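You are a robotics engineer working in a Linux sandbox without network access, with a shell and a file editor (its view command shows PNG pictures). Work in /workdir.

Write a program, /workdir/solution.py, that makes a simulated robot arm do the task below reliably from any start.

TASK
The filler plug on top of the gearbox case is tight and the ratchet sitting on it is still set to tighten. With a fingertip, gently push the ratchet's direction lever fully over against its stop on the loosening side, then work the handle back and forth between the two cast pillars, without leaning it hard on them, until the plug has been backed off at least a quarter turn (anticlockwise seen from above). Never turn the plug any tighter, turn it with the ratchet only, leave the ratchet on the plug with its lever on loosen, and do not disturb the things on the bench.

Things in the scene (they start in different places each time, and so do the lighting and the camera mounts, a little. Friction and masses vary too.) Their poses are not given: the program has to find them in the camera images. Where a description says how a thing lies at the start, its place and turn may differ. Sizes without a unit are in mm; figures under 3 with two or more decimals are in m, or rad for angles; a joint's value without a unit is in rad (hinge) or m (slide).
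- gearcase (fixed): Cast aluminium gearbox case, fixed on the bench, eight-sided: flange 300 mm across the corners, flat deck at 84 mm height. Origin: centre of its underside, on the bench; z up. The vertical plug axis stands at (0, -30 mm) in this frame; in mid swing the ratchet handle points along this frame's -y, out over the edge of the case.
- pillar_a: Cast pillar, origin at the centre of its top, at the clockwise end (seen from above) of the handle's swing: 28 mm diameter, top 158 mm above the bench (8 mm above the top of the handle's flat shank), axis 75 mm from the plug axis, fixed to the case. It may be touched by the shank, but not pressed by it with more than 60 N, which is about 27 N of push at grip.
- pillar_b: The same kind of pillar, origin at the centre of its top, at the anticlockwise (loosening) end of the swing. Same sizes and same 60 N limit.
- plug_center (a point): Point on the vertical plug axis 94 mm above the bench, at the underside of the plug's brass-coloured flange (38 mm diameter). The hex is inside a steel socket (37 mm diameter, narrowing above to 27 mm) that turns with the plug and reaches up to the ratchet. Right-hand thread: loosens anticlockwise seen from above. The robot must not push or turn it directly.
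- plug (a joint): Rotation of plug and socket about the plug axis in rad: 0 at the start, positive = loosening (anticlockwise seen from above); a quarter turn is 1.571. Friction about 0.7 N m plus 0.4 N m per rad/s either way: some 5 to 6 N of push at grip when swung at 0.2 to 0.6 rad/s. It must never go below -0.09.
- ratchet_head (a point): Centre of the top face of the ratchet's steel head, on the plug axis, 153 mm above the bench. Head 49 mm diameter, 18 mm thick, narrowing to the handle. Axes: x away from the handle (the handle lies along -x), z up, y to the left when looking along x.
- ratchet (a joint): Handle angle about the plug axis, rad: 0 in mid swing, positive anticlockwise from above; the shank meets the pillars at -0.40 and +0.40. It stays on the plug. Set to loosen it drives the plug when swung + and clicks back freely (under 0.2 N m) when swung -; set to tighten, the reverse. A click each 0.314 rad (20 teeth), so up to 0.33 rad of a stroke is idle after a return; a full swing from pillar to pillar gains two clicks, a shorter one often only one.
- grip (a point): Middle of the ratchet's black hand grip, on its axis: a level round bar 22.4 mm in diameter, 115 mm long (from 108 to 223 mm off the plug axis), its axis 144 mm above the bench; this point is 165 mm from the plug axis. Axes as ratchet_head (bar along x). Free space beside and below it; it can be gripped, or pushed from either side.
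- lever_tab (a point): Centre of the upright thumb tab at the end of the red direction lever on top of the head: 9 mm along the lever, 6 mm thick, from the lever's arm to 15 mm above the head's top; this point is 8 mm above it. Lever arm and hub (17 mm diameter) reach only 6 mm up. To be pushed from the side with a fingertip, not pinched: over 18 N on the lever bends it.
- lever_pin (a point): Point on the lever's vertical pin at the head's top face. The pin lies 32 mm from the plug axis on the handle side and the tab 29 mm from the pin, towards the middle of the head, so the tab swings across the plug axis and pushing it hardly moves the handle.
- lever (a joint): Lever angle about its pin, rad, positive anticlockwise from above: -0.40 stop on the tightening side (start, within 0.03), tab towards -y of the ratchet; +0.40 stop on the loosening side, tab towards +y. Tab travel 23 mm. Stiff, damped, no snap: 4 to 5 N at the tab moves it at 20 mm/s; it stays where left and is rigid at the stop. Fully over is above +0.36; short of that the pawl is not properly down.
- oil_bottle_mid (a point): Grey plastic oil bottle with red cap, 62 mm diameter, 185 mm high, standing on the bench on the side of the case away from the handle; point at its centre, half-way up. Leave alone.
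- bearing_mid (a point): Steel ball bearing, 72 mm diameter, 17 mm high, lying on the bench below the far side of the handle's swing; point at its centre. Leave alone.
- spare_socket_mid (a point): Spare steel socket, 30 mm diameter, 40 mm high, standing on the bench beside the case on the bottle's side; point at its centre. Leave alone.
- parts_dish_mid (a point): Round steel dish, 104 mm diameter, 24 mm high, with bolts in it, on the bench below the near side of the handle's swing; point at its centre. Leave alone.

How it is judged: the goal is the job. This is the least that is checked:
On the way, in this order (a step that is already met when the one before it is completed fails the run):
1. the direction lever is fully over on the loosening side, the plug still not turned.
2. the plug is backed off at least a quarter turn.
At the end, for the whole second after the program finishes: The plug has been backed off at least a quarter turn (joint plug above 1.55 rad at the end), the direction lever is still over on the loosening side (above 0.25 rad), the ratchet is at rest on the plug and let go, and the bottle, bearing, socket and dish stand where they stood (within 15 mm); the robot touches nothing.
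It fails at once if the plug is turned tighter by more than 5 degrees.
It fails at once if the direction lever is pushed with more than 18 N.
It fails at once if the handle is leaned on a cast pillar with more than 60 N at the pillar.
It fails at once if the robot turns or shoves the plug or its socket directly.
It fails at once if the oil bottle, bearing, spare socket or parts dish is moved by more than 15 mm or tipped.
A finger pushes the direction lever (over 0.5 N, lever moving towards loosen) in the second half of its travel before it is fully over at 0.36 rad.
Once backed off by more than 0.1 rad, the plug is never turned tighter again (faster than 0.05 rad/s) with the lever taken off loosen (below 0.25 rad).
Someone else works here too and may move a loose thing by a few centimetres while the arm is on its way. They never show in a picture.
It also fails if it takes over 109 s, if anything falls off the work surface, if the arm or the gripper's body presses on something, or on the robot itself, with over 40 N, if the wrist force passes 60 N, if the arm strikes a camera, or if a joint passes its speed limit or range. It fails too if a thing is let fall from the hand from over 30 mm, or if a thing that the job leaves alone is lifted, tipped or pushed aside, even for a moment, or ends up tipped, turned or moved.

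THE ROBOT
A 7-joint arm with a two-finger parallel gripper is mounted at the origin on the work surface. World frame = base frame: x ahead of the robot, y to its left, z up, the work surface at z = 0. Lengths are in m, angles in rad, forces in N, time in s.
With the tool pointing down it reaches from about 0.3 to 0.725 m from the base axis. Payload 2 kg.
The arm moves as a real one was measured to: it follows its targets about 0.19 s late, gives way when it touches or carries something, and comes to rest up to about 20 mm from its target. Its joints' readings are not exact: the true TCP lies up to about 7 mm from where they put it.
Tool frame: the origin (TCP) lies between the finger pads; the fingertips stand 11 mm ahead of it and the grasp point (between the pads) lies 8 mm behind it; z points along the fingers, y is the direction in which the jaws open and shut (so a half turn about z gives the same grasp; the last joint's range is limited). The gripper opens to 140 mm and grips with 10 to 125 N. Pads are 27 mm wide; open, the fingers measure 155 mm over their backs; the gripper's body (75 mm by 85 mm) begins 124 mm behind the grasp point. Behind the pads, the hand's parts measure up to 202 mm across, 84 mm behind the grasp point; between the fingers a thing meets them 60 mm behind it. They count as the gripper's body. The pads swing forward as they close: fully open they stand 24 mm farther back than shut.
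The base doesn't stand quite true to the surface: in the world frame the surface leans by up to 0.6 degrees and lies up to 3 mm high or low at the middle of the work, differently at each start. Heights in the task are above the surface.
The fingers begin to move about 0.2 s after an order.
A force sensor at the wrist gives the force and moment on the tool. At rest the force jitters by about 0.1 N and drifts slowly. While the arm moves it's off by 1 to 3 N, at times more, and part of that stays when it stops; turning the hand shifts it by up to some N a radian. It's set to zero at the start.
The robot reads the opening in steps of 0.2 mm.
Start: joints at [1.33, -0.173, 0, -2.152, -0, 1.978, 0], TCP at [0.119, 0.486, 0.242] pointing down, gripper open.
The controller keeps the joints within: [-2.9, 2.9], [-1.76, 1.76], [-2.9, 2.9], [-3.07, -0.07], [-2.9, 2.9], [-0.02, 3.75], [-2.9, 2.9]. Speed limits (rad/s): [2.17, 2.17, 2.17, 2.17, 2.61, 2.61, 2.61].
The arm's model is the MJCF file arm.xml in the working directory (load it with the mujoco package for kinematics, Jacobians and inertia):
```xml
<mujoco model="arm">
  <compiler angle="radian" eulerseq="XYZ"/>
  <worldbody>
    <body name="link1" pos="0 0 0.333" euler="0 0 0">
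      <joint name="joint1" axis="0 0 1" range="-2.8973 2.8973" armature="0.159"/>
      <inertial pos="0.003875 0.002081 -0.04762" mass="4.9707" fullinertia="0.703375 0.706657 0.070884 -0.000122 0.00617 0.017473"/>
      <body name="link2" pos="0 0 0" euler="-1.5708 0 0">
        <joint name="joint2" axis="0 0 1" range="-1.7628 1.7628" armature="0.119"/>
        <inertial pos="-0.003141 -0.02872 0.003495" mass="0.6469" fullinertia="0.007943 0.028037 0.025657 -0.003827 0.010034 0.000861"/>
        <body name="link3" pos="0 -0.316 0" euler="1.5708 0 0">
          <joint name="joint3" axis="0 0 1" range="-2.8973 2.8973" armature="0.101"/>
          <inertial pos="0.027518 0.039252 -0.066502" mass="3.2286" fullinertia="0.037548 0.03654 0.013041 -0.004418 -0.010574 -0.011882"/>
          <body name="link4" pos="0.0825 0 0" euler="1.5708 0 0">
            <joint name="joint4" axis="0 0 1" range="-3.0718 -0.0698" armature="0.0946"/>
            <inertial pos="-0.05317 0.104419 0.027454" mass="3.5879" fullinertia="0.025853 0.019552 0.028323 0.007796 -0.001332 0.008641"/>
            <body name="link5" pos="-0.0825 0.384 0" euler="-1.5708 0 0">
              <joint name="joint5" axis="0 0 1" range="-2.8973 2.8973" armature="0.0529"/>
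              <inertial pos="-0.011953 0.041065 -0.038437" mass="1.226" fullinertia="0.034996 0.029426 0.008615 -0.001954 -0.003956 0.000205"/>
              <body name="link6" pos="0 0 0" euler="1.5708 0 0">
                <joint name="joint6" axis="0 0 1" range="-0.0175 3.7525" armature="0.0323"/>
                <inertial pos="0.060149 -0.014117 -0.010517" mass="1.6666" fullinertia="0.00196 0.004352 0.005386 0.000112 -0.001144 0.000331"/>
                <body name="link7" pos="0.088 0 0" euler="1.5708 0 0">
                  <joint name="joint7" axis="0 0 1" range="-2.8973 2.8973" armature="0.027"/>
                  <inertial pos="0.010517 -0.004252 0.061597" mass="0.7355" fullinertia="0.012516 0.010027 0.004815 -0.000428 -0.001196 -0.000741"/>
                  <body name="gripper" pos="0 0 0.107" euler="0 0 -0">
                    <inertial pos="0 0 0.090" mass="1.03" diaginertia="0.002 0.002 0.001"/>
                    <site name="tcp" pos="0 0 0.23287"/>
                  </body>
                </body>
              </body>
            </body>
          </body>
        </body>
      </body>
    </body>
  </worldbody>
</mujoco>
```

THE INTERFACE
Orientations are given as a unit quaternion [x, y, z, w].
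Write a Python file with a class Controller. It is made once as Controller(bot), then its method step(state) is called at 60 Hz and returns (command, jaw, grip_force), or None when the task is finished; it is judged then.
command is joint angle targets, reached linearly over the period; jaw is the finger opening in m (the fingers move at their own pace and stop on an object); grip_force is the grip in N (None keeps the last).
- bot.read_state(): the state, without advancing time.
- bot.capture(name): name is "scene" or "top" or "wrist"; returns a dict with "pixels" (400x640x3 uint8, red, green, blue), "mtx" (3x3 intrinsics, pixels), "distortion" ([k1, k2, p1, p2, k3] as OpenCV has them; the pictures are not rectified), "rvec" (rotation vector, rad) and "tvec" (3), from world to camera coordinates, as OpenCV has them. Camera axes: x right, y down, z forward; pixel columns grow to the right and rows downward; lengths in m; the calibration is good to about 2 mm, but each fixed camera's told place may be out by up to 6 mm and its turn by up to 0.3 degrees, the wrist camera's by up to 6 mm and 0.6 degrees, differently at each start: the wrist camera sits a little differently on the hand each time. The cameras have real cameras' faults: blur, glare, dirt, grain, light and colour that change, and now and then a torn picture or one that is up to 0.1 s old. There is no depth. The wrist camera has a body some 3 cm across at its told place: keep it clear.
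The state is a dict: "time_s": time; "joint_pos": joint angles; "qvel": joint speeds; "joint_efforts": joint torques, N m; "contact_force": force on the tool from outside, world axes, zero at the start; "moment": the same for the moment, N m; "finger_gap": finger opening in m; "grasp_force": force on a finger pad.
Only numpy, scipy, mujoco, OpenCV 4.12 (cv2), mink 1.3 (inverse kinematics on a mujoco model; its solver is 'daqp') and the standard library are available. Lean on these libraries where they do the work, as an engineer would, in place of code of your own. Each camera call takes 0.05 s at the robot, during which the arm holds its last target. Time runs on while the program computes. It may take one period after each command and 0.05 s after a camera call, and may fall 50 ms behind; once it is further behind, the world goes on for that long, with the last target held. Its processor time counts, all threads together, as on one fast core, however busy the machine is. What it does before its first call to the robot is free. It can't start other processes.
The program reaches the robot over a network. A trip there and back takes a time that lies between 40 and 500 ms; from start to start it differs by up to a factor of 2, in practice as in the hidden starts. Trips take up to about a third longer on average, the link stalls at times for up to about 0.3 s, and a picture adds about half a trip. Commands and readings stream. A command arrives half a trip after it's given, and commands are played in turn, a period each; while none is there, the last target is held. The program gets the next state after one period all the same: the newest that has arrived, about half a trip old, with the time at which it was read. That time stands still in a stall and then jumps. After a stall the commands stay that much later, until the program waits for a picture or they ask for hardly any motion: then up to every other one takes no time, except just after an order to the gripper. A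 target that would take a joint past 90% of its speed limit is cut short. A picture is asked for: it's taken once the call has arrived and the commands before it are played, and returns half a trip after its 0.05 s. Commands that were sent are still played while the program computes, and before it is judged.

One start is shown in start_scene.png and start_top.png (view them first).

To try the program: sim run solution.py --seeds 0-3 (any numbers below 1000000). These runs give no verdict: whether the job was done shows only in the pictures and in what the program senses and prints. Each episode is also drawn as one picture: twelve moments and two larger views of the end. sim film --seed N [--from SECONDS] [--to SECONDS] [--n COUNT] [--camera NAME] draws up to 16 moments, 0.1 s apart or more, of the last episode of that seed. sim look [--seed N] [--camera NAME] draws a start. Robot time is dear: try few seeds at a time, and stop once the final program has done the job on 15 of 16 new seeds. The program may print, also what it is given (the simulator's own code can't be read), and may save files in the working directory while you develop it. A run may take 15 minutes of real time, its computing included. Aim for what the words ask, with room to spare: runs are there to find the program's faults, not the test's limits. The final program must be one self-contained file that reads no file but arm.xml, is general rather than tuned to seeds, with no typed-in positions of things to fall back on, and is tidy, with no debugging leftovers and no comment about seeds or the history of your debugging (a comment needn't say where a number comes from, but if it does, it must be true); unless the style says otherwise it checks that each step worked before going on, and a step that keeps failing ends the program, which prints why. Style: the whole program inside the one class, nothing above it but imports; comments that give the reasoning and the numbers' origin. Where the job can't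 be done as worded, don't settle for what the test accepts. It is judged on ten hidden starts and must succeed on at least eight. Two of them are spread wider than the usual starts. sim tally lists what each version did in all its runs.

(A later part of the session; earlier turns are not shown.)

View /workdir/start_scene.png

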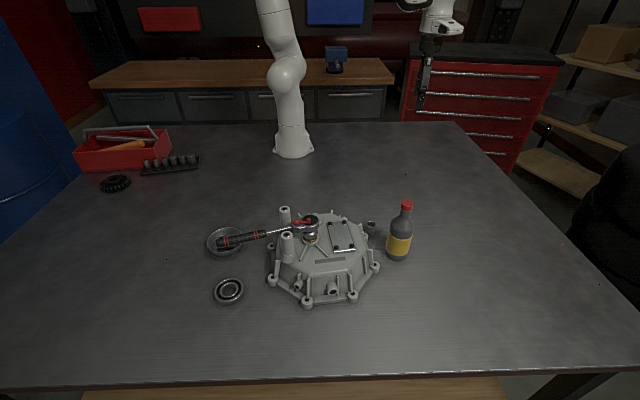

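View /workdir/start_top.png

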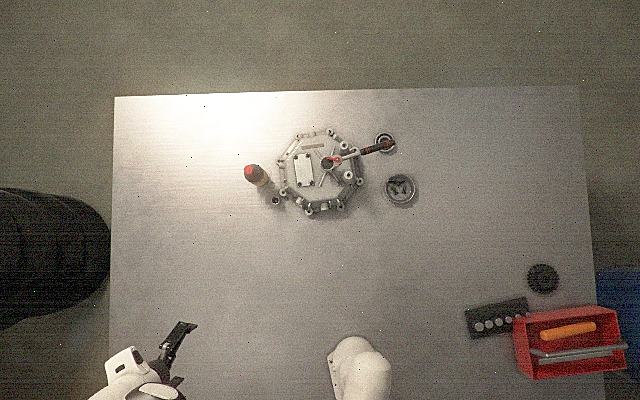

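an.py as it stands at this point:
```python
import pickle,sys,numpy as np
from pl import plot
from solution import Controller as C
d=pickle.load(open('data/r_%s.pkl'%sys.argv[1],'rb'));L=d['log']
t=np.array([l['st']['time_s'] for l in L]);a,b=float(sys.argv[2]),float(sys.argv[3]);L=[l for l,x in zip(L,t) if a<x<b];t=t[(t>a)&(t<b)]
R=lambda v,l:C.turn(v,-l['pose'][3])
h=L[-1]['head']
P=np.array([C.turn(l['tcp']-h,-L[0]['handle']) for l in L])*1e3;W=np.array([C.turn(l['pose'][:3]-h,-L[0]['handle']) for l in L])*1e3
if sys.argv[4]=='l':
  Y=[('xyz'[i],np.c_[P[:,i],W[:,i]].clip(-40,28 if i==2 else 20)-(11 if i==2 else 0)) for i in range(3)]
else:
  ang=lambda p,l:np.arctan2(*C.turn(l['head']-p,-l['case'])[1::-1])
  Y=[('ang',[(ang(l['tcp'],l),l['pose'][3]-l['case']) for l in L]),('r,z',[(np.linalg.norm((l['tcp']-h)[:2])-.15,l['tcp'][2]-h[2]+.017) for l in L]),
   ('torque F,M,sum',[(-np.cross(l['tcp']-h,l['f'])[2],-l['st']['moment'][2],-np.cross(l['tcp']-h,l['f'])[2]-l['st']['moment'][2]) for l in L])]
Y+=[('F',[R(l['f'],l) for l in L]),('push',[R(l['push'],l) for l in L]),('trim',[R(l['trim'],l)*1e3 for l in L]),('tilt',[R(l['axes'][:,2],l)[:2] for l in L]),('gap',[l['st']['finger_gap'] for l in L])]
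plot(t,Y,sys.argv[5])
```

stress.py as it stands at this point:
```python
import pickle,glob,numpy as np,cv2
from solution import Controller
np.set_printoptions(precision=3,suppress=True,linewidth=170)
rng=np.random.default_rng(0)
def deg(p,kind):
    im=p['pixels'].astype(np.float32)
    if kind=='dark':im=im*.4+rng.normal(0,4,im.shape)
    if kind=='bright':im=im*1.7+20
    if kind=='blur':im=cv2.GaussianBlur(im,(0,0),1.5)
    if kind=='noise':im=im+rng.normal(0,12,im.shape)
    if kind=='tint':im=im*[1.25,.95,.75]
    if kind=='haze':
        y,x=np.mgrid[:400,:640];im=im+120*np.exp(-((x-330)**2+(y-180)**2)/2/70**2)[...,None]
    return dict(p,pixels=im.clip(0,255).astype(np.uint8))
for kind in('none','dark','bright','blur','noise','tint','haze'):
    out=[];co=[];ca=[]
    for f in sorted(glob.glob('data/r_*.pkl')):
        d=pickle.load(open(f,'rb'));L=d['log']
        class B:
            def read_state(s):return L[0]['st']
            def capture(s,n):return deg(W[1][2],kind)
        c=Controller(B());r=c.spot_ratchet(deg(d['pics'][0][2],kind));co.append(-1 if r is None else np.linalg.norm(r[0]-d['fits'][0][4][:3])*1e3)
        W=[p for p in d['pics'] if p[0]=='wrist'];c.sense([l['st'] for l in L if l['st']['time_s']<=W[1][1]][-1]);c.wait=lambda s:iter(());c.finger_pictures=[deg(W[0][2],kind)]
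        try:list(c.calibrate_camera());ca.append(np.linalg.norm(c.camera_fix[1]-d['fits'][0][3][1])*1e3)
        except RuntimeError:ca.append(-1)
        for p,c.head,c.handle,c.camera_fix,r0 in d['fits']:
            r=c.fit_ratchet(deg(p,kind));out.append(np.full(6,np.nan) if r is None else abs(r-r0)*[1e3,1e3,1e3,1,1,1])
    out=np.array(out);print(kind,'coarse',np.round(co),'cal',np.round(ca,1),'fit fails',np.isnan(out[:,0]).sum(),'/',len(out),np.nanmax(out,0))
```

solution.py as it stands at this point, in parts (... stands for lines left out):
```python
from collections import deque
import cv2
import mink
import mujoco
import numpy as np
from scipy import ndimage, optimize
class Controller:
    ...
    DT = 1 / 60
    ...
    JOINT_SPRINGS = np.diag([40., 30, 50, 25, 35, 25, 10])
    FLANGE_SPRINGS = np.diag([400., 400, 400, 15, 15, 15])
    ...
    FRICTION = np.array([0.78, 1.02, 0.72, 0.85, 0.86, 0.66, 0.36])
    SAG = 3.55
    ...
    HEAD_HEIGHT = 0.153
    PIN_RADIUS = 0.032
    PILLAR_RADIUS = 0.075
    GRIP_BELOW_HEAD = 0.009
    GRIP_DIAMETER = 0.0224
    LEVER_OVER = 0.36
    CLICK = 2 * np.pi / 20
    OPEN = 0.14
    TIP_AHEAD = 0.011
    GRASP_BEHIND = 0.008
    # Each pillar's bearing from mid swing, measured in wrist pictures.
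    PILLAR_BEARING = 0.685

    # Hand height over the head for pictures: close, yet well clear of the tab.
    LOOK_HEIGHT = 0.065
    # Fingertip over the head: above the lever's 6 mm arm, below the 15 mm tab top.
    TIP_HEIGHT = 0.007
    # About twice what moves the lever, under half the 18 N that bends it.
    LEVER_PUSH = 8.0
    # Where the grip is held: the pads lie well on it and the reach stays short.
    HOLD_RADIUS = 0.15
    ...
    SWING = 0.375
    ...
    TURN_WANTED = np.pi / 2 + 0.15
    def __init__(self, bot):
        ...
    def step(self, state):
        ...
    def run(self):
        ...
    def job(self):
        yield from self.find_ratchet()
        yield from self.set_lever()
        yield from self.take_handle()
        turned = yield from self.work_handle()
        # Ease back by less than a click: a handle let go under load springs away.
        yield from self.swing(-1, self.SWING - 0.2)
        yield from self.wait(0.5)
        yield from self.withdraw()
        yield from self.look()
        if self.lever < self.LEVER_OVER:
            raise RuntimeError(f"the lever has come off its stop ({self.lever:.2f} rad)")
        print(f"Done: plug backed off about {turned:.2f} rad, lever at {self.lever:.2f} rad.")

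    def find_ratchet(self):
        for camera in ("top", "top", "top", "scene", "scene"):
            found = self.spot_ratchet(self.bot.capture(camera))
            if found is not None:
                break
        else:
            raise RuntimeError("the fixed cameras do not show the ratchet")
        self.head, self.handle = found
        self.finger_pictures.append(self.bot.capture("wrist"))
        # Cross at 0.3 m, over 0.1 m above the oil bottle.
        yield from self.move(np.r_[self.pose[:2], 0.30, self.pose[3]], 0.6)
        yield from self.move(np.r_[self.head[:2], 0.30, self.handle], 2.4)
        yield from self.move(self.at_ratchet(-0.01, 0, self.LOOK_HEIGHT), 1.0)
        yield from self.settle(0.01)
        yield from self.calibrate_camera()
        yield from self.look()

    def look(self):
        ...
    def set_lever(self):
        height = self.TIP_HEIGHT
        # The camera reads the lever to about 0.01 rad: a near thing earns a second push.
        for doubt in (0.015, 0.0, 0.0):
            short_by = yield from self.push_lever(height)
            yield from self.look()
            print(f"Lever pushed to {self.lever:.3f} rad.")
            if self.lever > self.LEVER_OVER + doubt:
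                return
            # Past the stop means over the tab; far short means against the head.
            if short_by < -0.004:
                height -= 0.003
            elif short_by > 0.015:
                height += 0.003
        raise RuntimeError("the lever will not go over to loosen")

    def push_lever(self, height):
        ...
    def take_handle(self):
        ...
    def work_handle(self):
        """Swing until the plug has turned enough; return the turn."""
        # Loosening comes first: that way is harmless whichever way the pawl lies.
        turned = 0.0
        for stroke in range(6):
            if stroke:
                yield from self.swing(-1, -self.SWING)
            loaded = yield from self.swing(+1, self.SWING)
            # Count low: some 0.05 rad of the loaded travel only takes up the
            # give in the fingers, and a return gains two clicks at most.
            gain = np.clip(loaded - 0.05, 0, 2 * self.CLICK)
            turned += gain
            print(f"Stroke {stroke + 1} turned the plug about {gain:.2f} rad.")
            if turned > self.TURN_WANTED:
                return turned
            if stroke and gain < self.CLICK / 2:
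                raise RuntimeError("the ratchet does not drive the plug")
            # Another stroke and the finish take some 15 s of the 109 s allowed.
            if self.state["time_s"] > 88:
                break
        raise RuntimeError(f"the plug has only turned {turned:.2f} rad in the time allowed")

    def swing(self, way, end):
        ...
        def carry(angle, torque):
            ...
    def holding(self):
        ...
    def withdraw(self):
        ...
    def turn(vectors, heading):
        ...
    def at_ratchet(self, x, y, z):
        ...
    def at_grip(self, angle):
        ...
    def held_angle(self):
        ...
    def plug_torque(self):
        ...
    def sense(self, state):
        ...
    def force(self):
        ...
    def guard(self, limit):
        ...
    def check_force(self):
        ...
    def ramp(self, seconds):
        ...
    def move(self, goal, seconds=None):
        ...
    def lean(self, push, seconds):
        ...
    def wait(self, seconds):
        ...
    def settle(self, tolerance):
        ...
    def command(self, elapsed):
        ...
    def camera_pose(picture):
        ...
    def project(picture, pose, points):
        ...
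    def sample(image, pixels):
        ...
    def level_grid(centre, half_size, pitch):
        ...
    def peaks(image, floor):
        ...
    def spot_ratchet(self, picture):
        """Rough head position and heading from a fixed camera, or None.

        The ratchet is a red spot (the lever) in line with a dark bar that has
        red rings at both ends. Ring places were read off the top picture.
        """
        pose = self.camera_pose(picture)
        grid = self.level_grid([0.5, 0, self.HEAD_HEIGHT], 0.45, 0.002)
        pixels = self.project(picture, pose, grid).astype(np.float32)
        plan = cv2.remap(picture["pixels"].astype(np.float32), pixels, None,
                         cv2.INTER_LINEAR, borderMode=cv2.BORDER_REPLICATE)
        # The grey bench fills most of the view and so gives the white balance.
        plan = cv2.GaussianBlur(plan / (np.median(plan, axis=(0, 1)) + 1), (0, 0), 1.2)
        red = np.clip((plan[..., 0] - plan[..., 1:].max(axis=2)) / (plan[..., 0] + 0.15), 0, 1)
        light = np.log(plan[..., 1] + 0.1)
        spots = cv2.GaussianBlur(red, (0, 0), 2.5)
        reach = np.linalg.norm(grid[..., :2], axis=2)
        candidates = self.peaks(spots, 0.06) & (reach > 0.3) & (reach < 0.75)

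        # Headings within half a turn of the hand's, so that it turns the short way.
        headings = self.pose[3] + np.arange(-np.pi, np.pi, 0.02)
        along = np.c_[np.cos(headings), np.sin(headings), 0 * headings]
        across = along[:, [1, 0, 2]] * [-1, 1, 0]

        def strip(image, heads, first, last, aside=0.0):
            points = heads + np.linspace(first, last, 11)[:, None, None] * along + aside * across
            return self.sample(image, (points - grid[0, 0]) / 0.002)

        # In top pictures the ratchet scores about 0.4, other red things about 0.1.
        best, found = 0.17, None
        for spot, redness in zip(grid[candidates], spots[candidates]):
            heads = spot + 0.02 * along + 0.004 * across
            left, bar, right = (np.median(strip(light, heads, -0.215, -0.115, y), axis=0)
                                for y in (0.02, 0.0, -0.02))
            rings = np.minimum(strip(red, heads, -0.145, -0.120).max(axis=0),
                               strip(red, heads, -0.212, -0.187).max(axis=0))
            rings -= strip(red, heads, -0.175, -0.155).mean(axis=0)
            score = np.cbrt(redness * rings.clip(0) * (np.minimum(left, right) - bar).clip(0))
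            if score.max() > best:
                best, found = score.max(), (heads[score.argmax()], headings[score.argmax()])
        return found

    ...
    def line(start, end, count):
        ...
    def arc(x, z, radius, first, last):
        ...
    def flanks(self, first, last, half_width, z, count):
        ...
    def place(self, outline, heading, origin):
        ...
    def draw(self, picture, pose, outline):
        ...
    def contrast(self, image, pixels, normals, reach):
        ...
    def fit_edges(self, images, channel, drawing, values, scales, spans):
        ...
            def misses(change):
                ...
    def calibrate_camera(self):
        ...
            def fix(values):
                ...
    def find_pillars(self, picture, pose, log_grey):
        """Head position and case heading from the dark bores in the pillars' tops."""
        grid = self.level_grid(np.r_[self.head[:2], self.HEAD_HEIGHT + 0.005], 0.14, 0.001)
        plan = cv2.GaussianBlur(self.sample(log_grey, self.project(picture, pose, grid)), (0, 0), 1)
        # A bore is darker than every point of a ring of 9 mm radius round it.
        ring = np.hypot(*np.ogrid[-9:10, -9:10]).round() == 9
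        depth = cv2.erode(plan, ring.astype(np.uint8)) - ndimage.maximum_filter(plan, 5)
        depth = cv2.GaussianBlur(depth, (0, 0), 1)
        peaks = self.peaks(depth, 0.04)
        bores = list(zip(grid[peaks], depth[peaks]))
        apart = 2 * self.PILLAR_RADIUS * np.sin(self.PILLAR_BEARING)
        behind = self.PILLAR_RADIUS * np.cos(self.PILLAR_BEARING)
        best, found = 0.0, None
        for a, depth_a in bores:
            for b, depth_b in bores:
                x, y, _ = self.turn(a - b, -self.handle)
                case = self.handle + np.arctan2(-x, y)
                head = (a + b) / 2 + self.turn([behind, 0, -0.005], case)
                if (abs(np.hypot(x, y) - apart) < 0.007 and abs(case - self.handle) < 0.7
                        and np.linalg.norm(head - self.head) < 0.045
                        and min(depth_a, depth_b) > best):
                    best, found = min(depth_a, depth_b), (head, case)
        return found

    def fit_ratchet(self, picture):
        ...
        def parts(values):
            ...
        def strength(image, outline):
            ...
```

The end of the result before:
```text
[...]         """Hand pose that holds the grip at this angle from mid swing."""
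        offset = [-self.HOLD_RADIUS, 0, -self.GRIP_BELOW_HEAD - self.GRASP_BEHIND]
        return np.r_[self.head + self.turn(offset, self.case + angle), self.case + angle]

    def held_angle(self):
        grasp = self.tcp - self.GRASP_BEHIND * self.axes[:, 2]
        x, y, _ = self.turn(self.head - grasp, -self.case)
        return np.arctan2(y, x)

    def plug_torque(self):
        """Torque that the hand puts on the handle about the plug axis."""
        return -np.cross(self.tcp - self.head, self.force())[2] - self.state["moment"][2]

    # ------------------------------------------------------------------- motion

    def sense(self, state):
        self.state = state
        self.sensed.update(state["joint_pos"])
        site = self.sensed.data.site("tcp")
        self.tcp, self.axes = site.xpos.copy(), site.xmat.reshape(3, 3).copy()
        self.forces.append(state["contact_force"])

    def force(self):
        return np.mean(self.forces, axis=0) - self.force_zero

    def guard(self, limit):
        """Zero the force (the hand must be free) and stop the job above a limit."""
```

```bash
cd /workdir; python - <<'E'
s=open('solution.py').read()
def rep(a,b,n=1):
    global s
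    assert s.count(a)==n,(a,s.count(a))
    s=s.replace(a,b)
rep('''        for camera in ("top", "top", "top", "scene", "scene"):
            found = self.spot_ratchet(self.bot.capture(camera))
            if found is not None:
                break
        else:
            raise RuntimeError("the fixed cameras do not show the ratchet")
        self.head, self.handle = found
''','''        # In top pictures the ratchet scores about 0.4, other red things about 0.1.
        # Under glare the best of several pictures is tried, and the wrist camera
        # has the last word. The slanting scene view is more easily fooled.
        best = 0.06
        for camera, trust in (("top", 1), ("top", 1), ("scene", 0.5), ("scene", 0.5)):
            score, found = self.spot_ratchet(self.bot.capture(camera))
            if trust * score > best:
                best, (self.head, self.handle) = trust * score, found
            if best > 0.2:
                break
        if self.head is None:
            raise RuntimeError("the fixed cameras do not show the ratchet")
''')
rep('''        # In top pictures the ratchet scores about 0.4, other red things about 0.1.
        best, found = 0.17, None''',"        best, found = 0.0, None")
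rep('''headings[score.argmax()])
        return found''','''headings[score.argmax()])
        return best, found''')
rep("Rough head position and heading from a fixed camera, or None.","Best match in a fixed camera: (score, (rough head position, heading)).")
rep("self.peaks(spots, 0.06)","self.peaks(spots, 0.04)")
rep("a handle let go under load springs away.","a handle let go under load springs back.")
rep("# Count low: some 0.05 rad of the loaded travel only takes up the\n            # give in the fingers, and a return gains two clicks at most.","# Count low: the loaded travel reads some 0.05 rad more than the two\n            # clicks that a return gains at most.")
open('solution.py','w').write(s)
s=open('stress.py').read()
rep("r=c.spot_ratchet(deg(d['pics'][0][2],kind));","sc,r=c.spot_ratchet(deg(d['pics'][0][2],kind));S.append(sc);")
rep("out=[];co=[]","S=[];LV=[];out=[];co=[]")
rep("r=c.fit_ratchet(deg(p,kind));","r=c.fit_ratchet(deg(p,kind));LV.append(r[5]-r0[5]);")
rep("np.nanmax(out,0))","np.nanmax(out,0));print('   ',np.array(S),np.array(LV))")
open('stress.py','w').write(s)
E
python stress.py
```

```text
none coarse [12. 13.  6. 12. 15.  4.] cal [0.2 0.3 0.6 1.9 0.4 2.1] fit fails 0 / 36 [0. 0. 0. 0. 0. 0.]
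    [0.343 0.438 0.395 0.337 0.356 0.437] [0. 0. 0. 0. 0. 0. 0. 0. 0. 0. 0. 0. 0. 0. 0. 0. 0. 0. 0. 0. 0. 0. 0. 0. 0. 0. 0. 0. 0. 0. 0. 0. 0. 0. 0. 0.]
dark coarse [12. 13.  6. 12. 16.  4.] cal [0.3 0.3 0.6 1.9 0.5 2.1] fit fails 0 / 36 [0.141 0.128 0.245 0.002 0.001 0.033]
    [0.316 0.414 0.397 0.359 0.401 0.423] [ 0.013 -0.025  0.012 -0.014 -0.001 -0.015  0.018  0.006  0.013 -0.012 -0.033  0.005  0.013  0.005 -0.008 -0.017 -0.012  0.022 -0.01  -0.002 -0.011  0.006 -0.011 -0.013
  0.011  0.    -0.005 -0.01  -0.007  0.02   0.022  0.01   0.019  0.014  0.013  0.008]
bright coarse [12. 12.  6. 11. 12. 12.] cal [0.3 0.4 0.3 1.8 0.4 1.7] fit fails 0 / 36 [0.578 0.191 1.098 0.006 0.003 0.033]
    [0.28  0.374 0.332 0.253 0.319 0.362] [ 0.004  0.002  0.003 -0.001 -0.    -0.001 -0.    -0.002 -0.002 -0.003  0.003 -0.002  0.01   0.009 -0.009 -0.007 -0.01  -0.013 -0.001  0.    -0.    -0.001  0.001  0.001
  0.001  0.    -0.001  0.002  0.002 -0.    -0.033 -0.033 -0.032 -0.028 -0.028 -0.023]
blur coarse [12. 12.  4. 12. 11.  4.] cal [0.1 0.3 0.5 1.6 0.3 1.8] fit fails 0 / 36 [0.103 0.282 1.796 0.002 0.002 0.007]
    [0.269 0.335 0.297 0.254 0.241 0.35 ] [-0.003 -0.001  0.007 -0.001 -0.002 -0.007  0.002 -0.001 -0.002 -0.001 -0.004 -0.004 -0.002  0.001 -0.003 -0.002 -0.005 -0.004  0.005  0.003  0.005  0.005  0.005  0.007
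 -0.    -0.003 -0.003 -0.002 -0.001 -0.     0.006  0.004 -0.001  0.002 -0.001 -0.002]
noise coarse [12. 12. 10. 13. 15.  4.] cal [0.2 0.3 0.5 1.9 0.4 2. ] fit fails 0 / 36 [0.166 0.133 0.311 0.002 0.001 0.035]
    [0.305 0.411 0.372 0.376 0.238 0.437] [ 0.02  -0.006 -0.035  0.007 -0.012 -0.002  0.011  0.014 -0.009  0.004  0.    -0.002 -0.022  0.019  0.005 -0.006 -0.021 -0.019  0.001 -0.009 -0.009 -0.016  0.016 -0.015
 -0.008 -0.015 -0.006 -0.006 -0.005  0.004 -0.009  0.004  0.002  0.01  -0.01   0.009]
tint coarse [12. 12.  6. 12. 15. 12.] cal [0.3 0.3 0.5 1.9 0.4 2. ] fit fails 0 / 36 [0.105 0.064 0.128 0.001 0.001 0.007]
    [0.34  0.44  0.396 0.343 0.357 0.426] [-0.     0.     0.002 -0.     0.001 -0.002 -0.     0.    -0.    -0.    -0.    -0.    -0.001 -0.     0.001  0.     0.    -0.    -0.     0.001 -0.001 -0.001  0.     0.001
  0.001  0.    -0.    -0.     0.    -0.    -0.001  0.004  0.007  0.005 -0.    -0.   ]
haze coarse [12. 12.  6. 11. 15.  3.] cal [0.2 0.3 0.6 1.9 0.4 2. ] fit fails 0 / 36 [0.433 0.266 0.363 0.005 0.003 0.029]
    [0.16  0.194 0.154 0.16  0.148 0.19 ] [-0.002 -0.     0.002  0.001 -0.    -0.    -0.001 -0.004 -0.002 -0.002  0.001 -0.001 -0.     0.002 -0.001 -0.001 -0.003 -0.004  0.     0.001 -0.    -0.001  0.     0.001
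  0.001  0.001 -0.001 -0.     0.    -0.    -0.027 -0.029 -0.008  0.001 -0.004 -0.001]
```

```bash
cd /workdir; sim run solution.py --seeds 200-207 | grep -v drawn
```

```text
seed 200: ran (52.75 s)
  peaks (forces smoothed over 0.04 s; joint_speed as a share of its limit): {'wrist_N': 6.42, 'joint_speed': 0.43}
  printed:
    Lever pushed to 0.409 rad.
    Stroke 1 turned the plug about 0.04 rad.
    Stroke 2 turned the plug about 0.62 rad.
    Stroke 3 turned the plug about 0.61 rad.
    Stroke 4 turned the plug about 0.63 rad.
    Done: plug backed off about 1.90 rad, lever at 0.41 rad.
seed 201: ran (51.65 s)
  peaks (forces smoothed over 0.04 s; joint_speed as a share of its limit): {'wrist_N': 6.77, 'joint_speed': 0.35}
  printed:
    Lever pushed to 0.408 rad.
    Stroke 1 turned the plug about 0.04 rad.
    Stroke 2 turned the plug about 0.60 rad.
    Stroke 3 turned the plug about 0.62 rad.
    Stroke 4 turned the plug about 0.62 rad.
    Done: plug backed off about 1.89 rad, lever at 0.41 rad.
seed 202: ran (53.83 s, 0.05 s of it while the program computed)
  peaks (forces smoothed over 0.04 s; joint_speed as a share of its limit): {'wrist_N': 6.9, 'joint_speed': 0.35}
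  printed:
    Lever pushed to 0.399 rad.
    Stroke 1 turned the plug about 0.35 rad.
    Stroke 2 turned the plug about 0.62 rad.
    Stroke 3 turned the plug about 0.61 rad.
    Stroke 4 turned the plug about 0.62 rad.
    Done: plug backed off about 2.19 rad, lever at 0.39 rad.
seed 203: ran (53.48 s)
  peaks (forces smoothed over 0.04 s; joint_speed as a share of its limit): {'wrist_N': 6.45, 'joint_speed': 0.29}
  printed:
    Lever pushed to 0.409 rad.
    Stroke 1 turned the plug about 0.35 rad.
    Stroke 2 turned the plug about 0.62 rad.
    Stroke 3 turned the plug about 0.63 rad.
    Stroke 4 turned the plug about 0.63 rad.
    Done: plug backed off about 2.23 rad, lever at 0.41 rad.
seed 204: ran (52.9 s)
  peaks (forces smoothed over 0.04 s; joint_speed as a share of its limit): {'wrist_N': 6.34, 'joint_speed': 0.31}
  printed:
    Lever pushed to 0.398 rad.
    Stroke 1 turned the plug about 0.37 rad.
    Stroke 2 turned the plug about 0.61 rad.
    Stroke 3 turned the plug about 0.62 rad.
    Stroke 4 turned the plug about 0.62 rad.
    Done: plug backed off about 2.22 rad, lever at 0.40 rad.
seed 205: ran (53.44 s)
  peaks (forces smoothed over 0.04 s; joint_speed as a share of its limit): {'wrist_N': 6.47, 'joint_speed': 0.33}
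  printed:
    Lever pushed to 0.400 rad.
    Stroke 1 turned the plug about 0.05 rad.
    Stroke 2 turned the plug about 0.62 rad.
    Stroke 3 turned the plug about 0.62 rad.
    Stroke 4 turned the plug about 0.62 rad.
    Done: plug backed off about 1.90 rad, lever at 0.39 rad.
seed 206: ran (54.54 s)
  peaks (forces smoothed over 0.04 s; joint_speed as a share of its limit): {'wrist_N': 7.0, 'joint_speed': 0.41}
  printed:
    Lever pushed to 0.405 rad.
    Stroke 1 turned the plug about 0.04 rad.
    Stroke 2 turned the plug about 0.62 rad.
    Stroke 3 turned the plug about 0.62 rad.
    Stroke 4 turned the plug about 0.62 rad.
    Done: plug backed off about 1.89 rad, lever at 0.40 rad.
seed 207: ran (65.46 s)
  peaks (forces smoothed over 0.04 s; joint_speed as a share of its limit): {'wrist_N': 7.14, 'joint_speed': 0.44}
  printed:
    Lever pushed to 0.375 rad.
    Lever pushed to 0.378 rad.
    Stroke 1 turned the plug about 0.04 rad.
    Stroke 2 turned the plug about 0.62 rad.
    Stroke 3 turned the plug about 0.63 rad.
    Stroke 4 turned the plug about 0.62 rad.
    Done: plug backed off about 1.91 rad, lever at 0.39 rad.
8 run
```

```bash
cd /workdir; sim run dev.py --seeds 207 | tee o.txt | grep -E 'fit|Lever|key'; k=$(awk '/key/{print $2}' o.txt); python an.py $k 9 20 l pics/b.png; cat > v5.py <<E
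import pickle,cv2,numpy as np
from solution import Controller
d=pickle.load(open('data/r_$k.pkl','rb'))
class B:
    def read_state(s):return d['log'][0]['st']
c=Controller(B());L=[]
orig=c.fit_edges
def fe(im,ch,dr,*a):
    v,o=orig(im,ch,dr,*a);c.uv=dr(v)[0];c.o=o;return v,o
c.fit_edges=fe
for p,c.head,c.handle,c.camera_fix,r in [d['fits'][i] for i in (0,2,-1)]:
    c.fit_ratchet(p);im=cv2.resize(p['pixels'][...,::-1],None,fx=6,fy=6,interpolation=cv2.INTER_CUBIC)
    for u,o in zip(c.uv,c.o):cv2.circle(im,tuple(np.round(u*6+2.5).astype(int)),1,(0,255,0) if o else (255,0,0),-1)
    m=(c.uv[-30:].mean(0)*6).astype(int);L.append(im[m[1]-300:m[1]+300,m[0]-300:m[0]+300])
cv2.imwrite('pics/a.png',np.hstack(L))
E
python v5.py
```

View /workdir/pics/a.png

View /workdir/pics/b.png

```text
     fit t=6.5 [ 0.671  -0.0266  0.1568  1.3851  1.5209 -0.3804] cpu 0.06
     fit t=6.5 [ 0.671  -0.0267  0.157   1.3848  1.5209 -0.3875] cpu 0.06
     fit t=18.8 [ 0.6711 -0.0269  0.157   1.3835  1.5206  0.3732] cpu 0.05
     fit t=18.8 [ 0.6711 -0.0269  0.157   1.384   1.5199  0.3759] cpu 0.05
    Lever pushed to 0.375 rad.
     fit t=30.7 [ 0.6711 -0.0269  0.1569  1.384   1.5199  0.3806] cpu 0.05
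     fit t=30.7 [ 0.6711 -0.0269  0.1569  1.3838  1.5199  0.3757] cpu 0.05
    Lever pushed to 0.378 rad.
     fit t=63.5 [ 0.6711 -0.0269  0.157   1.3845  1.5811  0.3848] cpu 0.06
     fit t=63.5 [ 0.6711 -0.0272  0.1568  1.3841  1.5808  0.3939] cpu 0.06
     key 6711
```

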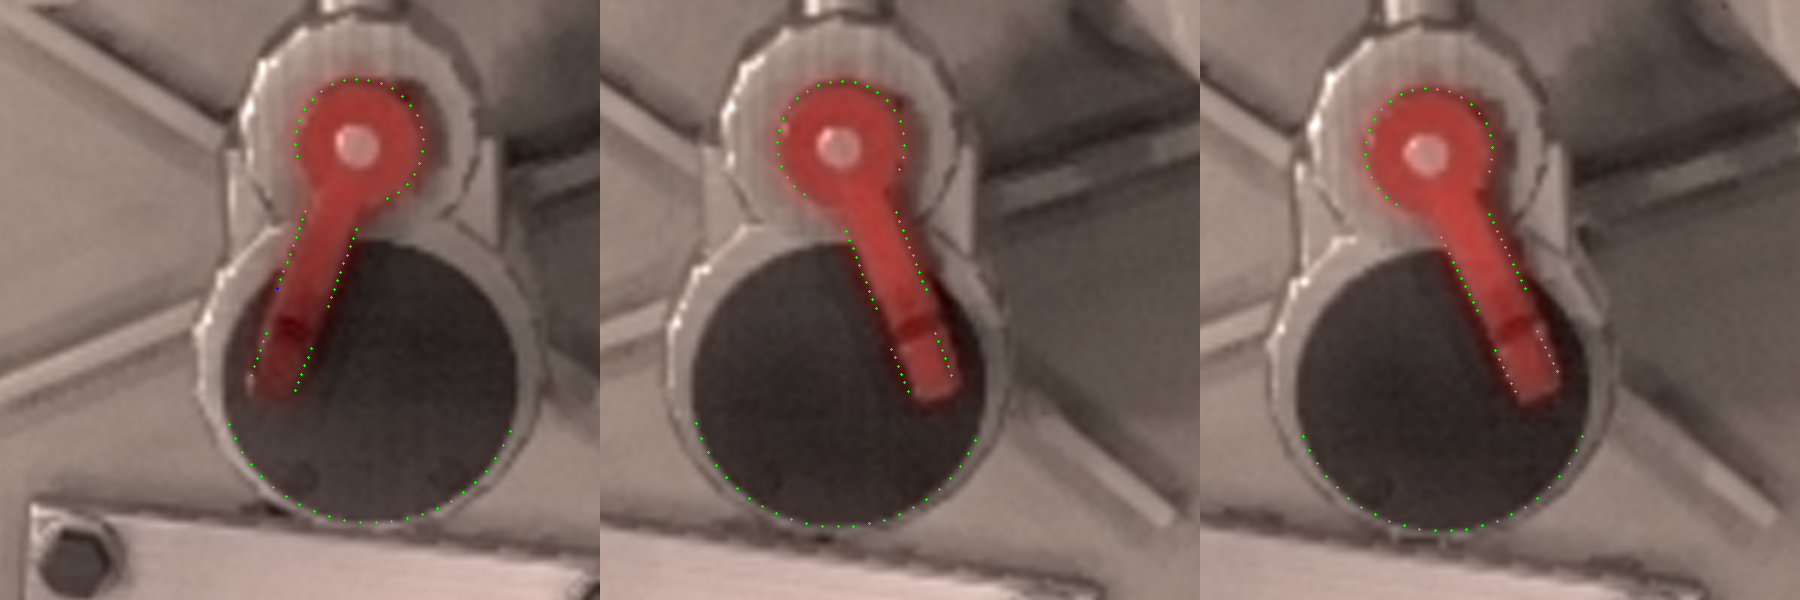

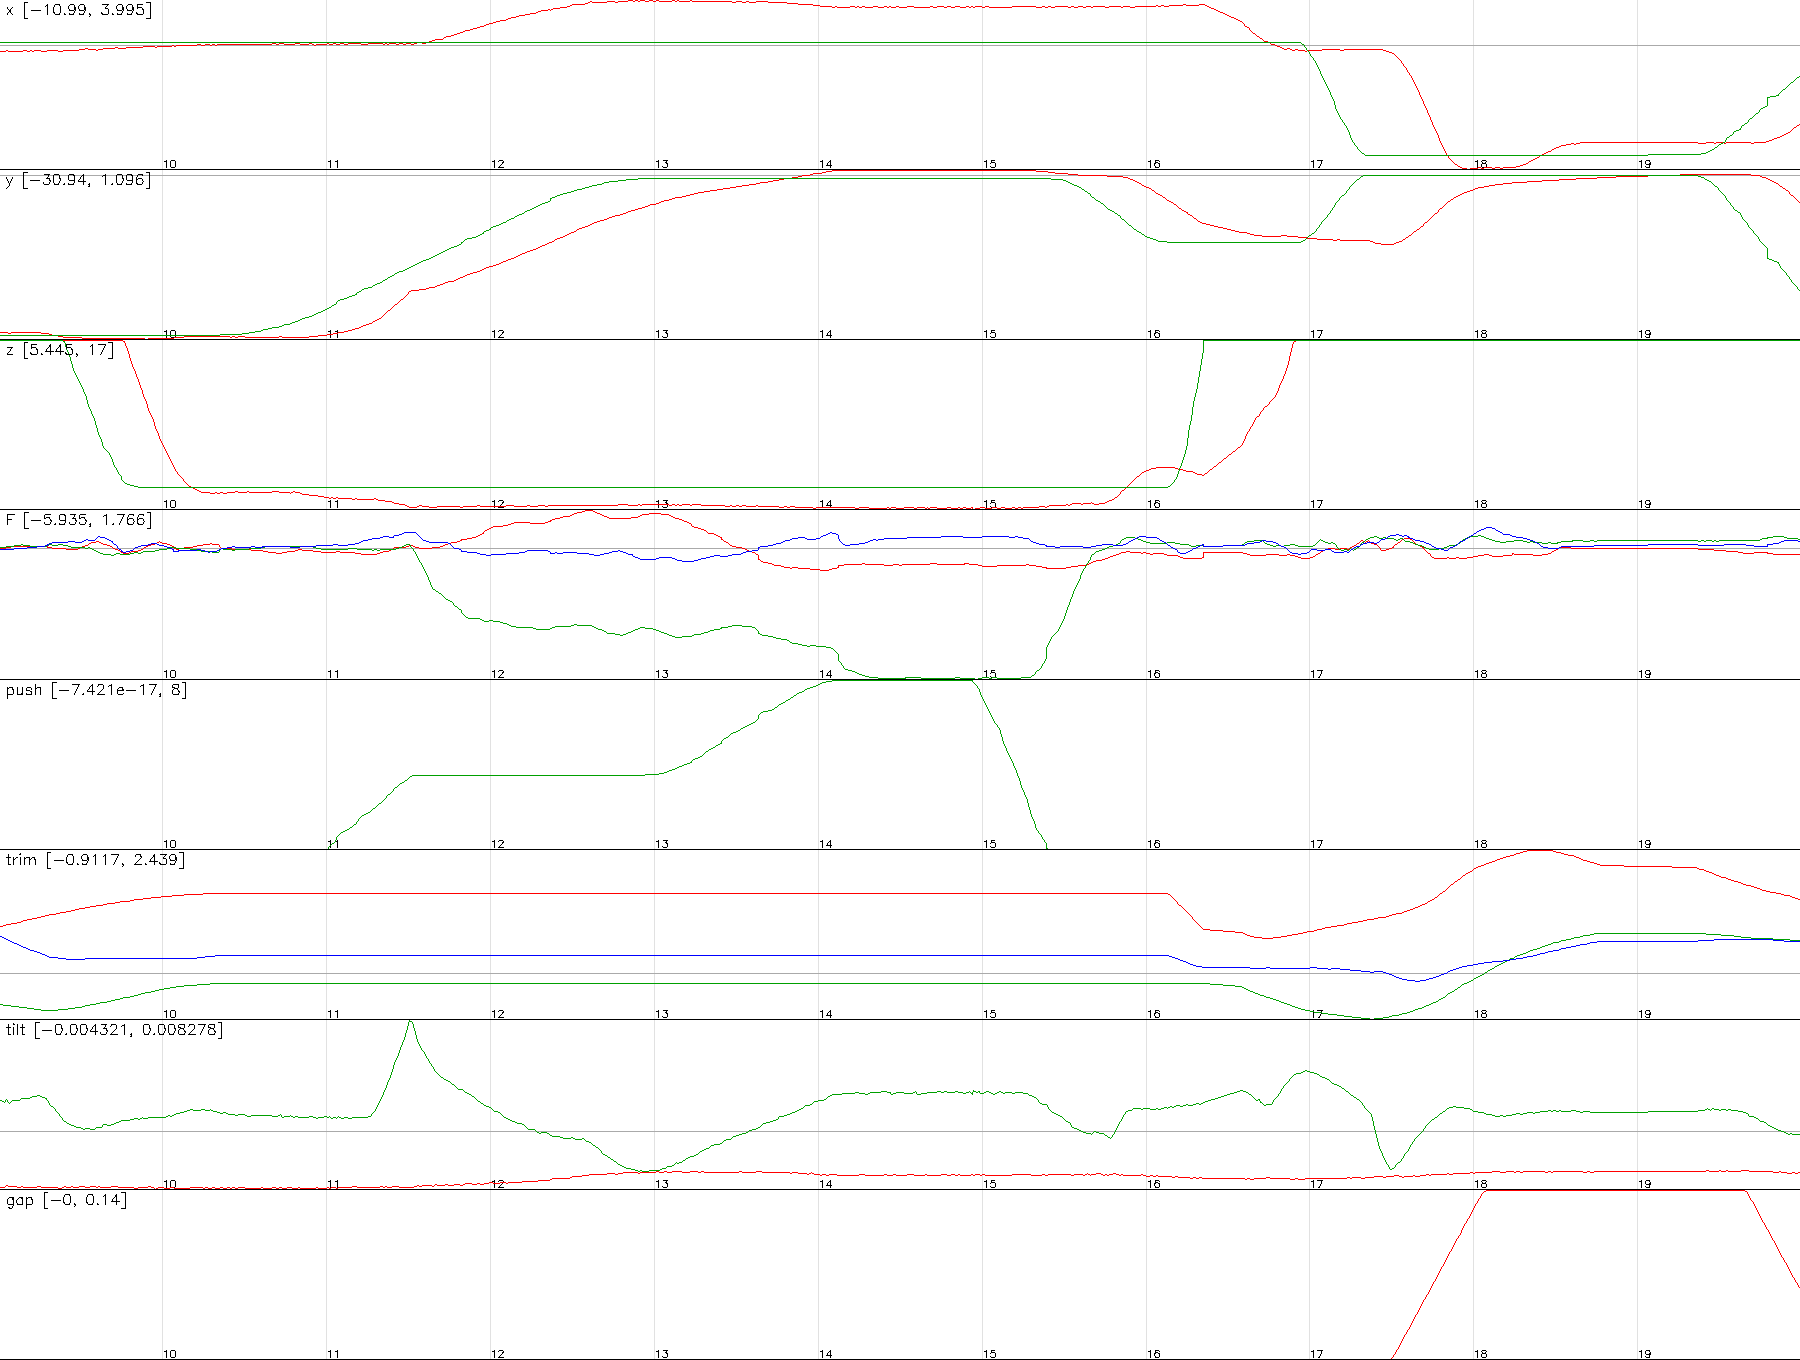

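```bash
cd /workdir; python - <<'E'
s=open('solution.py').read()
def rep(a,b,n=1):
    global s
    assert s.count(a)==n,(a,s.count(a))
    s=s.replace(a,b)
rep('''        # The camera reads the lever to about 0.01 rad: a near thing earns a second push.
        for doubt in (0.015, 0.0, 0.0):
''','''        for attempt in range(3):
''')
rep('''            if self.lever > self.LEVER_OVER + doubt:
                return
''','''            if self.lever > self.LEVER_OVER + 0.015:
                return
            # A near thing earns another push. If that too is held up where the
            # stop should be (the fingers give about 2 mm), the doubt is the camera's.
            on_stop = -0.004 < short_by < 0.001
            if attempt and on_stop and self.lever > self.LEVER_OVER - self.LEVER_MISREAD:
                return
''')
rep("        if self.lever < self.LEVER_OVER:\n","        if self.lever < self.LEVER_OVER - self.LEVER_MISREAD:\n")
rep("    PILLAR_BEARING = 0.685\n","    PILLAR_BEARING = 0.685\n    # Colour edges are soft: the lever's angle can be read about this far out.\n    LEVER_MISREAD = 0.03\n")
open('solution.py','w').write(s)
E
sim run solution.py --seeds 300-307 | grep -v -E 'drawn|printed'
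```

```text
seed 300: ran (52.48 s)
  peaks (forces smoothed over 0.04 s; joint_speed as a share of its limit): {'wrist_N': 6.93, 'joint_speed': 0.35}
    Lever pushed to 0.400 rad.
    Stroke 1 turned the plug about 0.05 rad.
    Stroke 2 turned the plug about 0.62 rad.
    Stroke 3 turned the plug about 0.61 rad.
    Stroke 4 turned the plug about 0.63 rad.
    Done: plug backed off about 1.90 rad, lever at 0.40 rad.
seed 301: ran (57.12 s)
  peaks (forces smoothed over 0.04 s; joint_speed as a share of its limit): {'wrist_N': 7.07, 'joint_speed': 0.47}
    Lever pushed to 0.401 rad.
    Stroke 1 turned the plug about 0.04 rad.
    Stroke 2 turned the plug about 0.63 rad.
    Stroke 3 turned the plug about 0.63 rad.
    Stroke 4 turned the plug about 0.63 rad.
    Done: plug backed off about 1.93 rad, lever at 0.41 rad.
seed 302: ran (56.0 s)
  peaks (forces smoothed over 0.04 s; joint_speed as a share of its limit): {'wrist_N': 6.62, 'joint_speed': 0.43}
    Lever pushed to 0.410 rad.
    Stroke 1 turned the plug about 0.36 rad.
    Stroke 2 turned the plug about 0.62 rad.
    Stroke 3 turned the plug about 0.62 rad.
    Stroke 4 turned the plug about 0.62 rad.
    Done: plug backed off about 2.22 rad, lever at 0.41 rad.
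seed 303: ran (54.29 s)
  peaks (forces smoothed over 0.04 s; joint_speed as a share of its limit): {'wrist_N': 6.51, 'joint_speed': 0.36}
    Lever pushed to 0.399 rad.
    Stroke 1 turned the plug about 0.05 rad.
    Stroke 2 turned the plug about 0.62 rad.
    Stroke 3 turned the plug about 0.63 rad.
    Stroke 4 turned the plug about 0.62 rad.
    Done: plug backed off about 1.93 rad, lever at 0.40 rad.
seed 304: ran (53.83 s)
  peaks (forces smoothed over 0.04 s; joint_speed as a share of its limit): {'wrist_N': 6.47, 'joint_speed': 0.33}
    Lever pushed to 0.390 rad.
    Stroke 1 turned the plug about 0.37 rad.
    Stroke 2 turned the plug about 0.62 rad.
    Stroke 3 turned the plug about 0.62 rad.
    Stroke 4 turned the plug about 0.61 rad.
    Done: plug backed off about 2.22 rad, lever at 0.40 rad.
seed 305: ran (55.29 s, 0.06 s of it while the program computed)
  peaks (forces smoothed over 0.04 s; joint_speed as a share of its limit): {'wrist_N': 6.36, 'joint_speed': 0.35}
    Lever pushed to 0.407 rad.
    Stroke 1 turned the plug about 0.36 rad.
    Stroke 2 turned the plug about 0.63 rad.
    Stroke 3 turned the plug about 0.63 rad.
    Stroke 4 turned the plug about 0.63 rad.
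    Done: plug backed off about 2.25 rad, lever at 0.41 rad.
seed 306: ran (54.13 s)
  peaks (forces smoothed over 0.04 s; joint_speed as a share of its limit): {'wrist_N': 6.99, 'joint_speed': 0.47}
    Lever pushed to 0.387 rad.
    Stroke 1 turned the plug about 0.04 rad.
    Stroke 2 turned the plug about 0.60 rad.
    Stroke 3 turned the plug about 0.61 rad.
    Stroke 4 turned the plug about 0.62 rad.
    Done: plug backed off about 1.86 rad, lever at 0.38 rad.
seed 307: ran (55.18 s)
  peaks (forces smoothed over 0.04 s; joint_speed as a share of its limit): {'wrist_N': 6.57, 'joint_speed': 0.42}
    Lever pushed to 0.408 rad.
    Stroke 1 turned the plug about 0.35 rad.
    Stroke 2 turned the plug about 0.61 rad.
    Stroke 3 turned the plug about 0.62 rad.
    Stroke 4 turned the plug about 0.61 rad.
    Done: plug backed off about 2.19 rad, lever at 0.41 rad.
8 run
```

```bash
cd /workdir; sim run solution.py --seeds 308-315 | grep -v -E 'drawn|printed|Stroke'; sim tally solution.py; python - <<'E'
import cv2,glob,numpy as np
L=[]
for s in range(300,316):
    im=cv2.imread(sorted(glob.glob('pics/film_*_%d.png'%s))[-1]);L.append(cv2.resize(np.hstack([im[675:,120:480],im[675:,700:1060]]),(480,300),interpolation=cv2.INTER_AREA))
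cv2.imwrite('pics/a.png',np.vstack([np.hstack(L[i:i+4]) for i in range(0,16,4)]))
E
```

View /workdir/pics/a.png

```text
seed 308: ran (53.3 s)
  peaks (forces smoothed over 0.04 s; joint_speed as a share of its limit): {'wrist_N': 6.2, 'joint_speed': 0.32}
    Lever pushed to 0.402 rad.
    Done: plug backed off about 2.23 rad, lever at 0.40 rad.
seed 309: ran (56.13 s)
  peaks (forces smoothed over 0.04 s; joint_speed as a share of its limit): {'wrist_N': 6.68, 'joint_speed': 0.48}
    Lever pushed to 0.407 rad.
    Done: plug backed off about 2.20 rad, lever at 0.41 rad.
seed 310: ran (55.21 s)
  peaks (forces smoothed over 0.04 s; joint_speed as a share of its limit): {'wrist_N': 6.58, 'joint_speed': 0.36}
    Lever pushed to 0.405 rad.
    Done: plug backed off about 2.20 rad, lever at 0.40 rad.
seed 311: ran (53.64 s)
  peaks (forces smoothed over 0.04 s; joint_speed as a share of its limit): {'wrist_N': 6.11, 'joint_speed': 0.31}
    Lever pushed to 0.403 rad.
    Done: plug backed off about 2.25 rad, lever at 0.41 rad.
seed 312: ran (54.54 s)
  peaks (forces smoothed over 0.04 s; joint_speed as a share of its limit): {'wrist_N': 6.52, 'joint_speed': 0.4}
    Lever pushed to 0.399 rad.
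    Done: plug backed off about 1.93 rad, lever at 0.39 rad.
seed 313: ran (52.33 s)
  peaks (forces smoothed over 0.04 s; joint_speed as a share of its limit): {'wrist_N': 6.56, 'joint_speed': 0.35}
    Lever pushed to 0.412 rad.
    Done: plug backed off about 1.93 rad, lever at 0.41 rad.
seed 314: ran (53.78 s)
  peaks (forces smoothed over 0.04 s; joint_speed as a share of its limit): {'wrist_N': 6.36, 'joint_speed': 0.37}
    Lever pushed to 0.398 rad.
    Done: plug backed off about 2.23 rad, lever at 0.39 rad.
seed 315: ran (55.04 s, 0.05 s of it while the program computed)
  peaks (forces smoothed over 0.04 s; joint_speed as a share of its limit): {'wrist_N': 6.69, 'joint_speed': 0.37}
    Lever pushed to 0.404 rad.
    Done: plug backed off about 1.91 rad, lever at 0.40 rad.
8 run
version 1, grab.py: 8 runs, on seeds 0-7; peak wrist force 0 N, highest fall 0 mm, largest shift of a thing to be left alone 0 mm
version 2, ex1.py: 3 runs, on seeds 0-2; peak wrist force 1 N, highest fall 0 mm, largest shift of a thing to be left alone 0 mm
version 3, ex2.py: 3 runs, on seeds 4-6; peak wrist force 1 N, highest fall 0 mm, largest shift of a thing to be left alone 0 mm
version 4, dev.py: 2 runs, on seeds 0-1; peak wrist force 10 N, highest fall 0 mm, largest shift of a thing to be left alone 0 mm
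version 5, dev.py: 4 runs, on seeds 2-5; peak wrist force 7 N, highest fall 0 mm, largest shift of a thing to be left alone 0 mm
version 6, solution.py: 4 runs, on seeds 100-103; peak wrist force 7 N, highest fall 0 mm, largest shift of a thing to be left alone 0 mm
version 7, solution.py: 8 runs, on seeds 200-207; peak wrist force 7 N, highest fall 0 mm, largest shift of a thing to be left alone 0 mm
version 8, dev.py: 1 runs, on seeds 207; peak wrist force 7 N, highest fall 0 mm, largest shift of a thing to be left alone 0 mm
version 9, solution.py as it stands: 16 runs, on seeds 300-315; peak wrist force 7 N, highest fall 0 mm, largest shift of a thing to be left alone 0 mm
```

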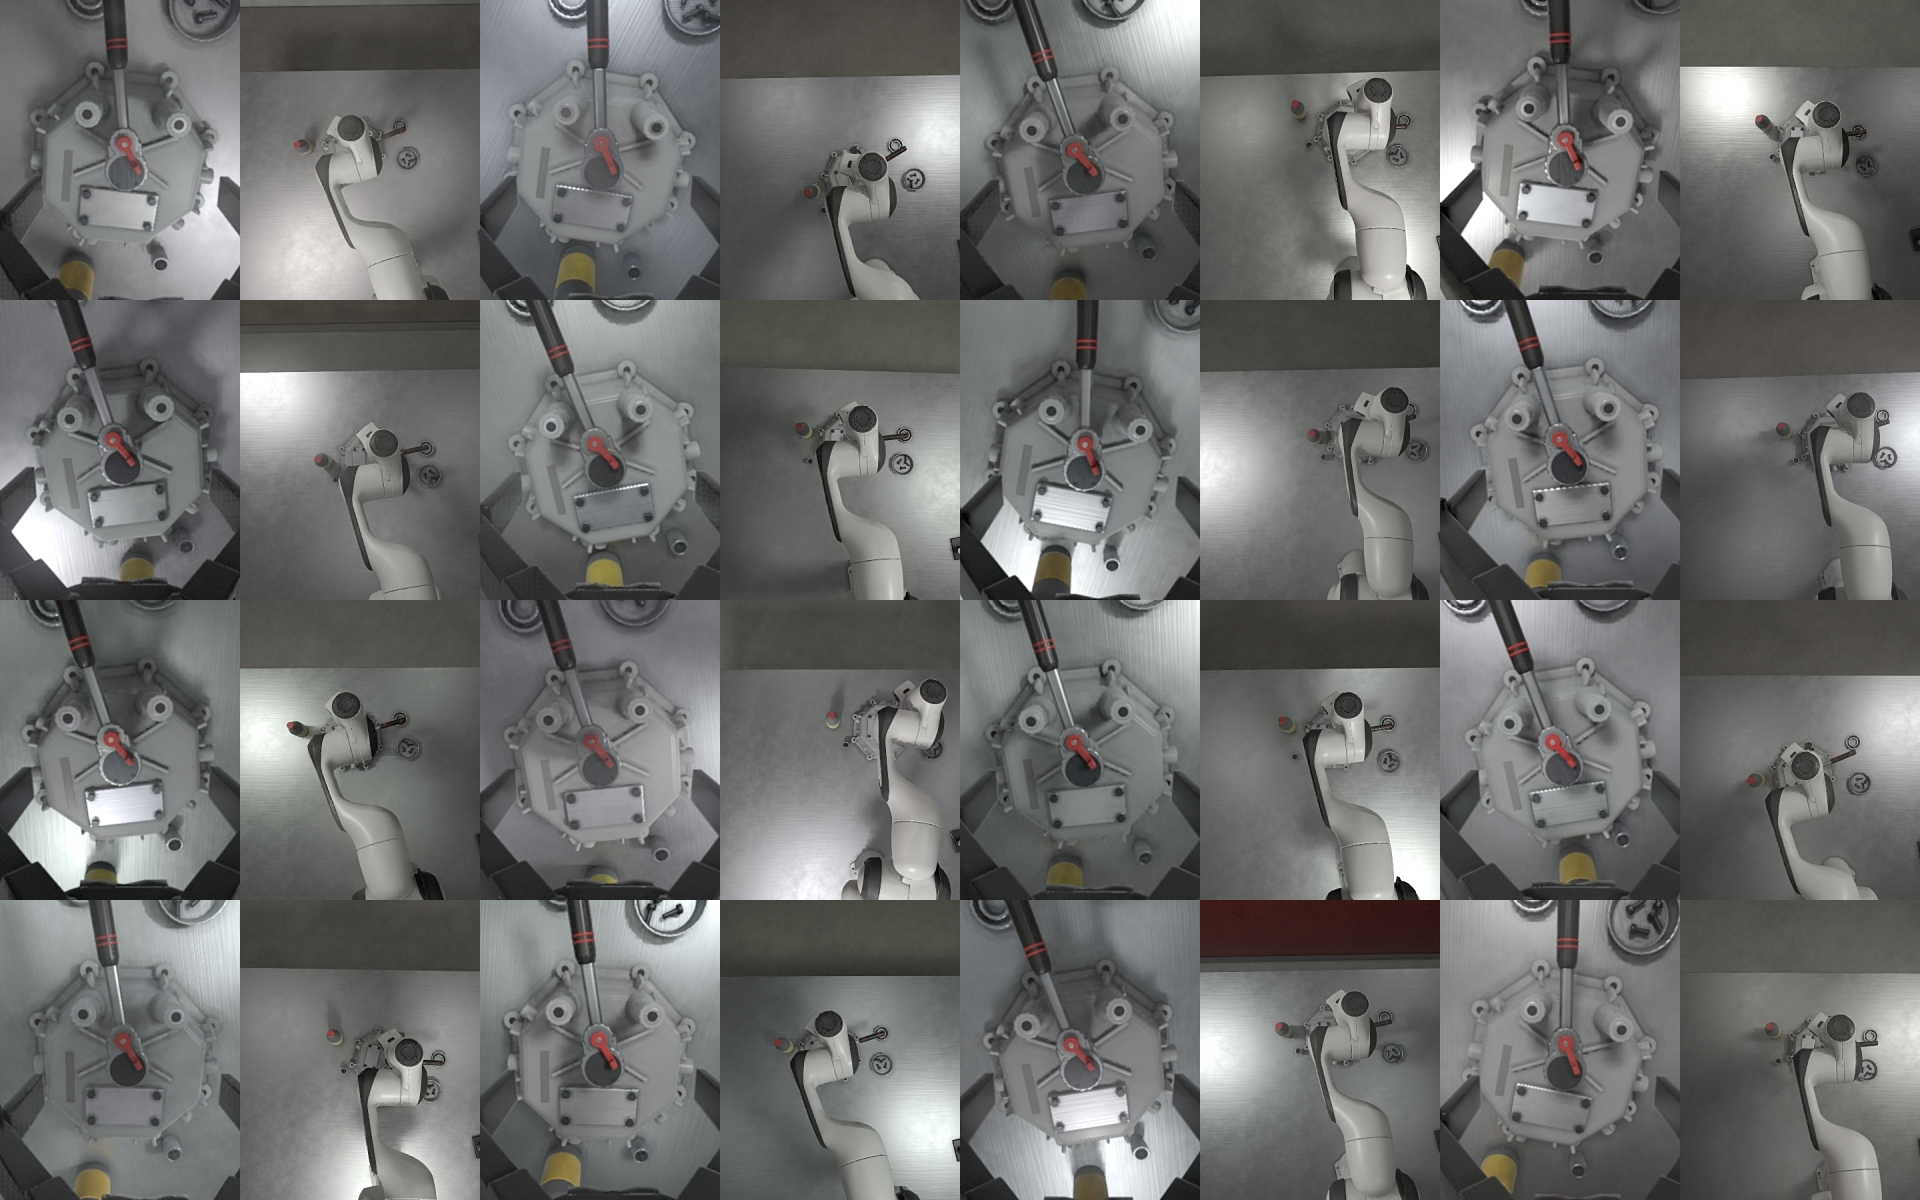

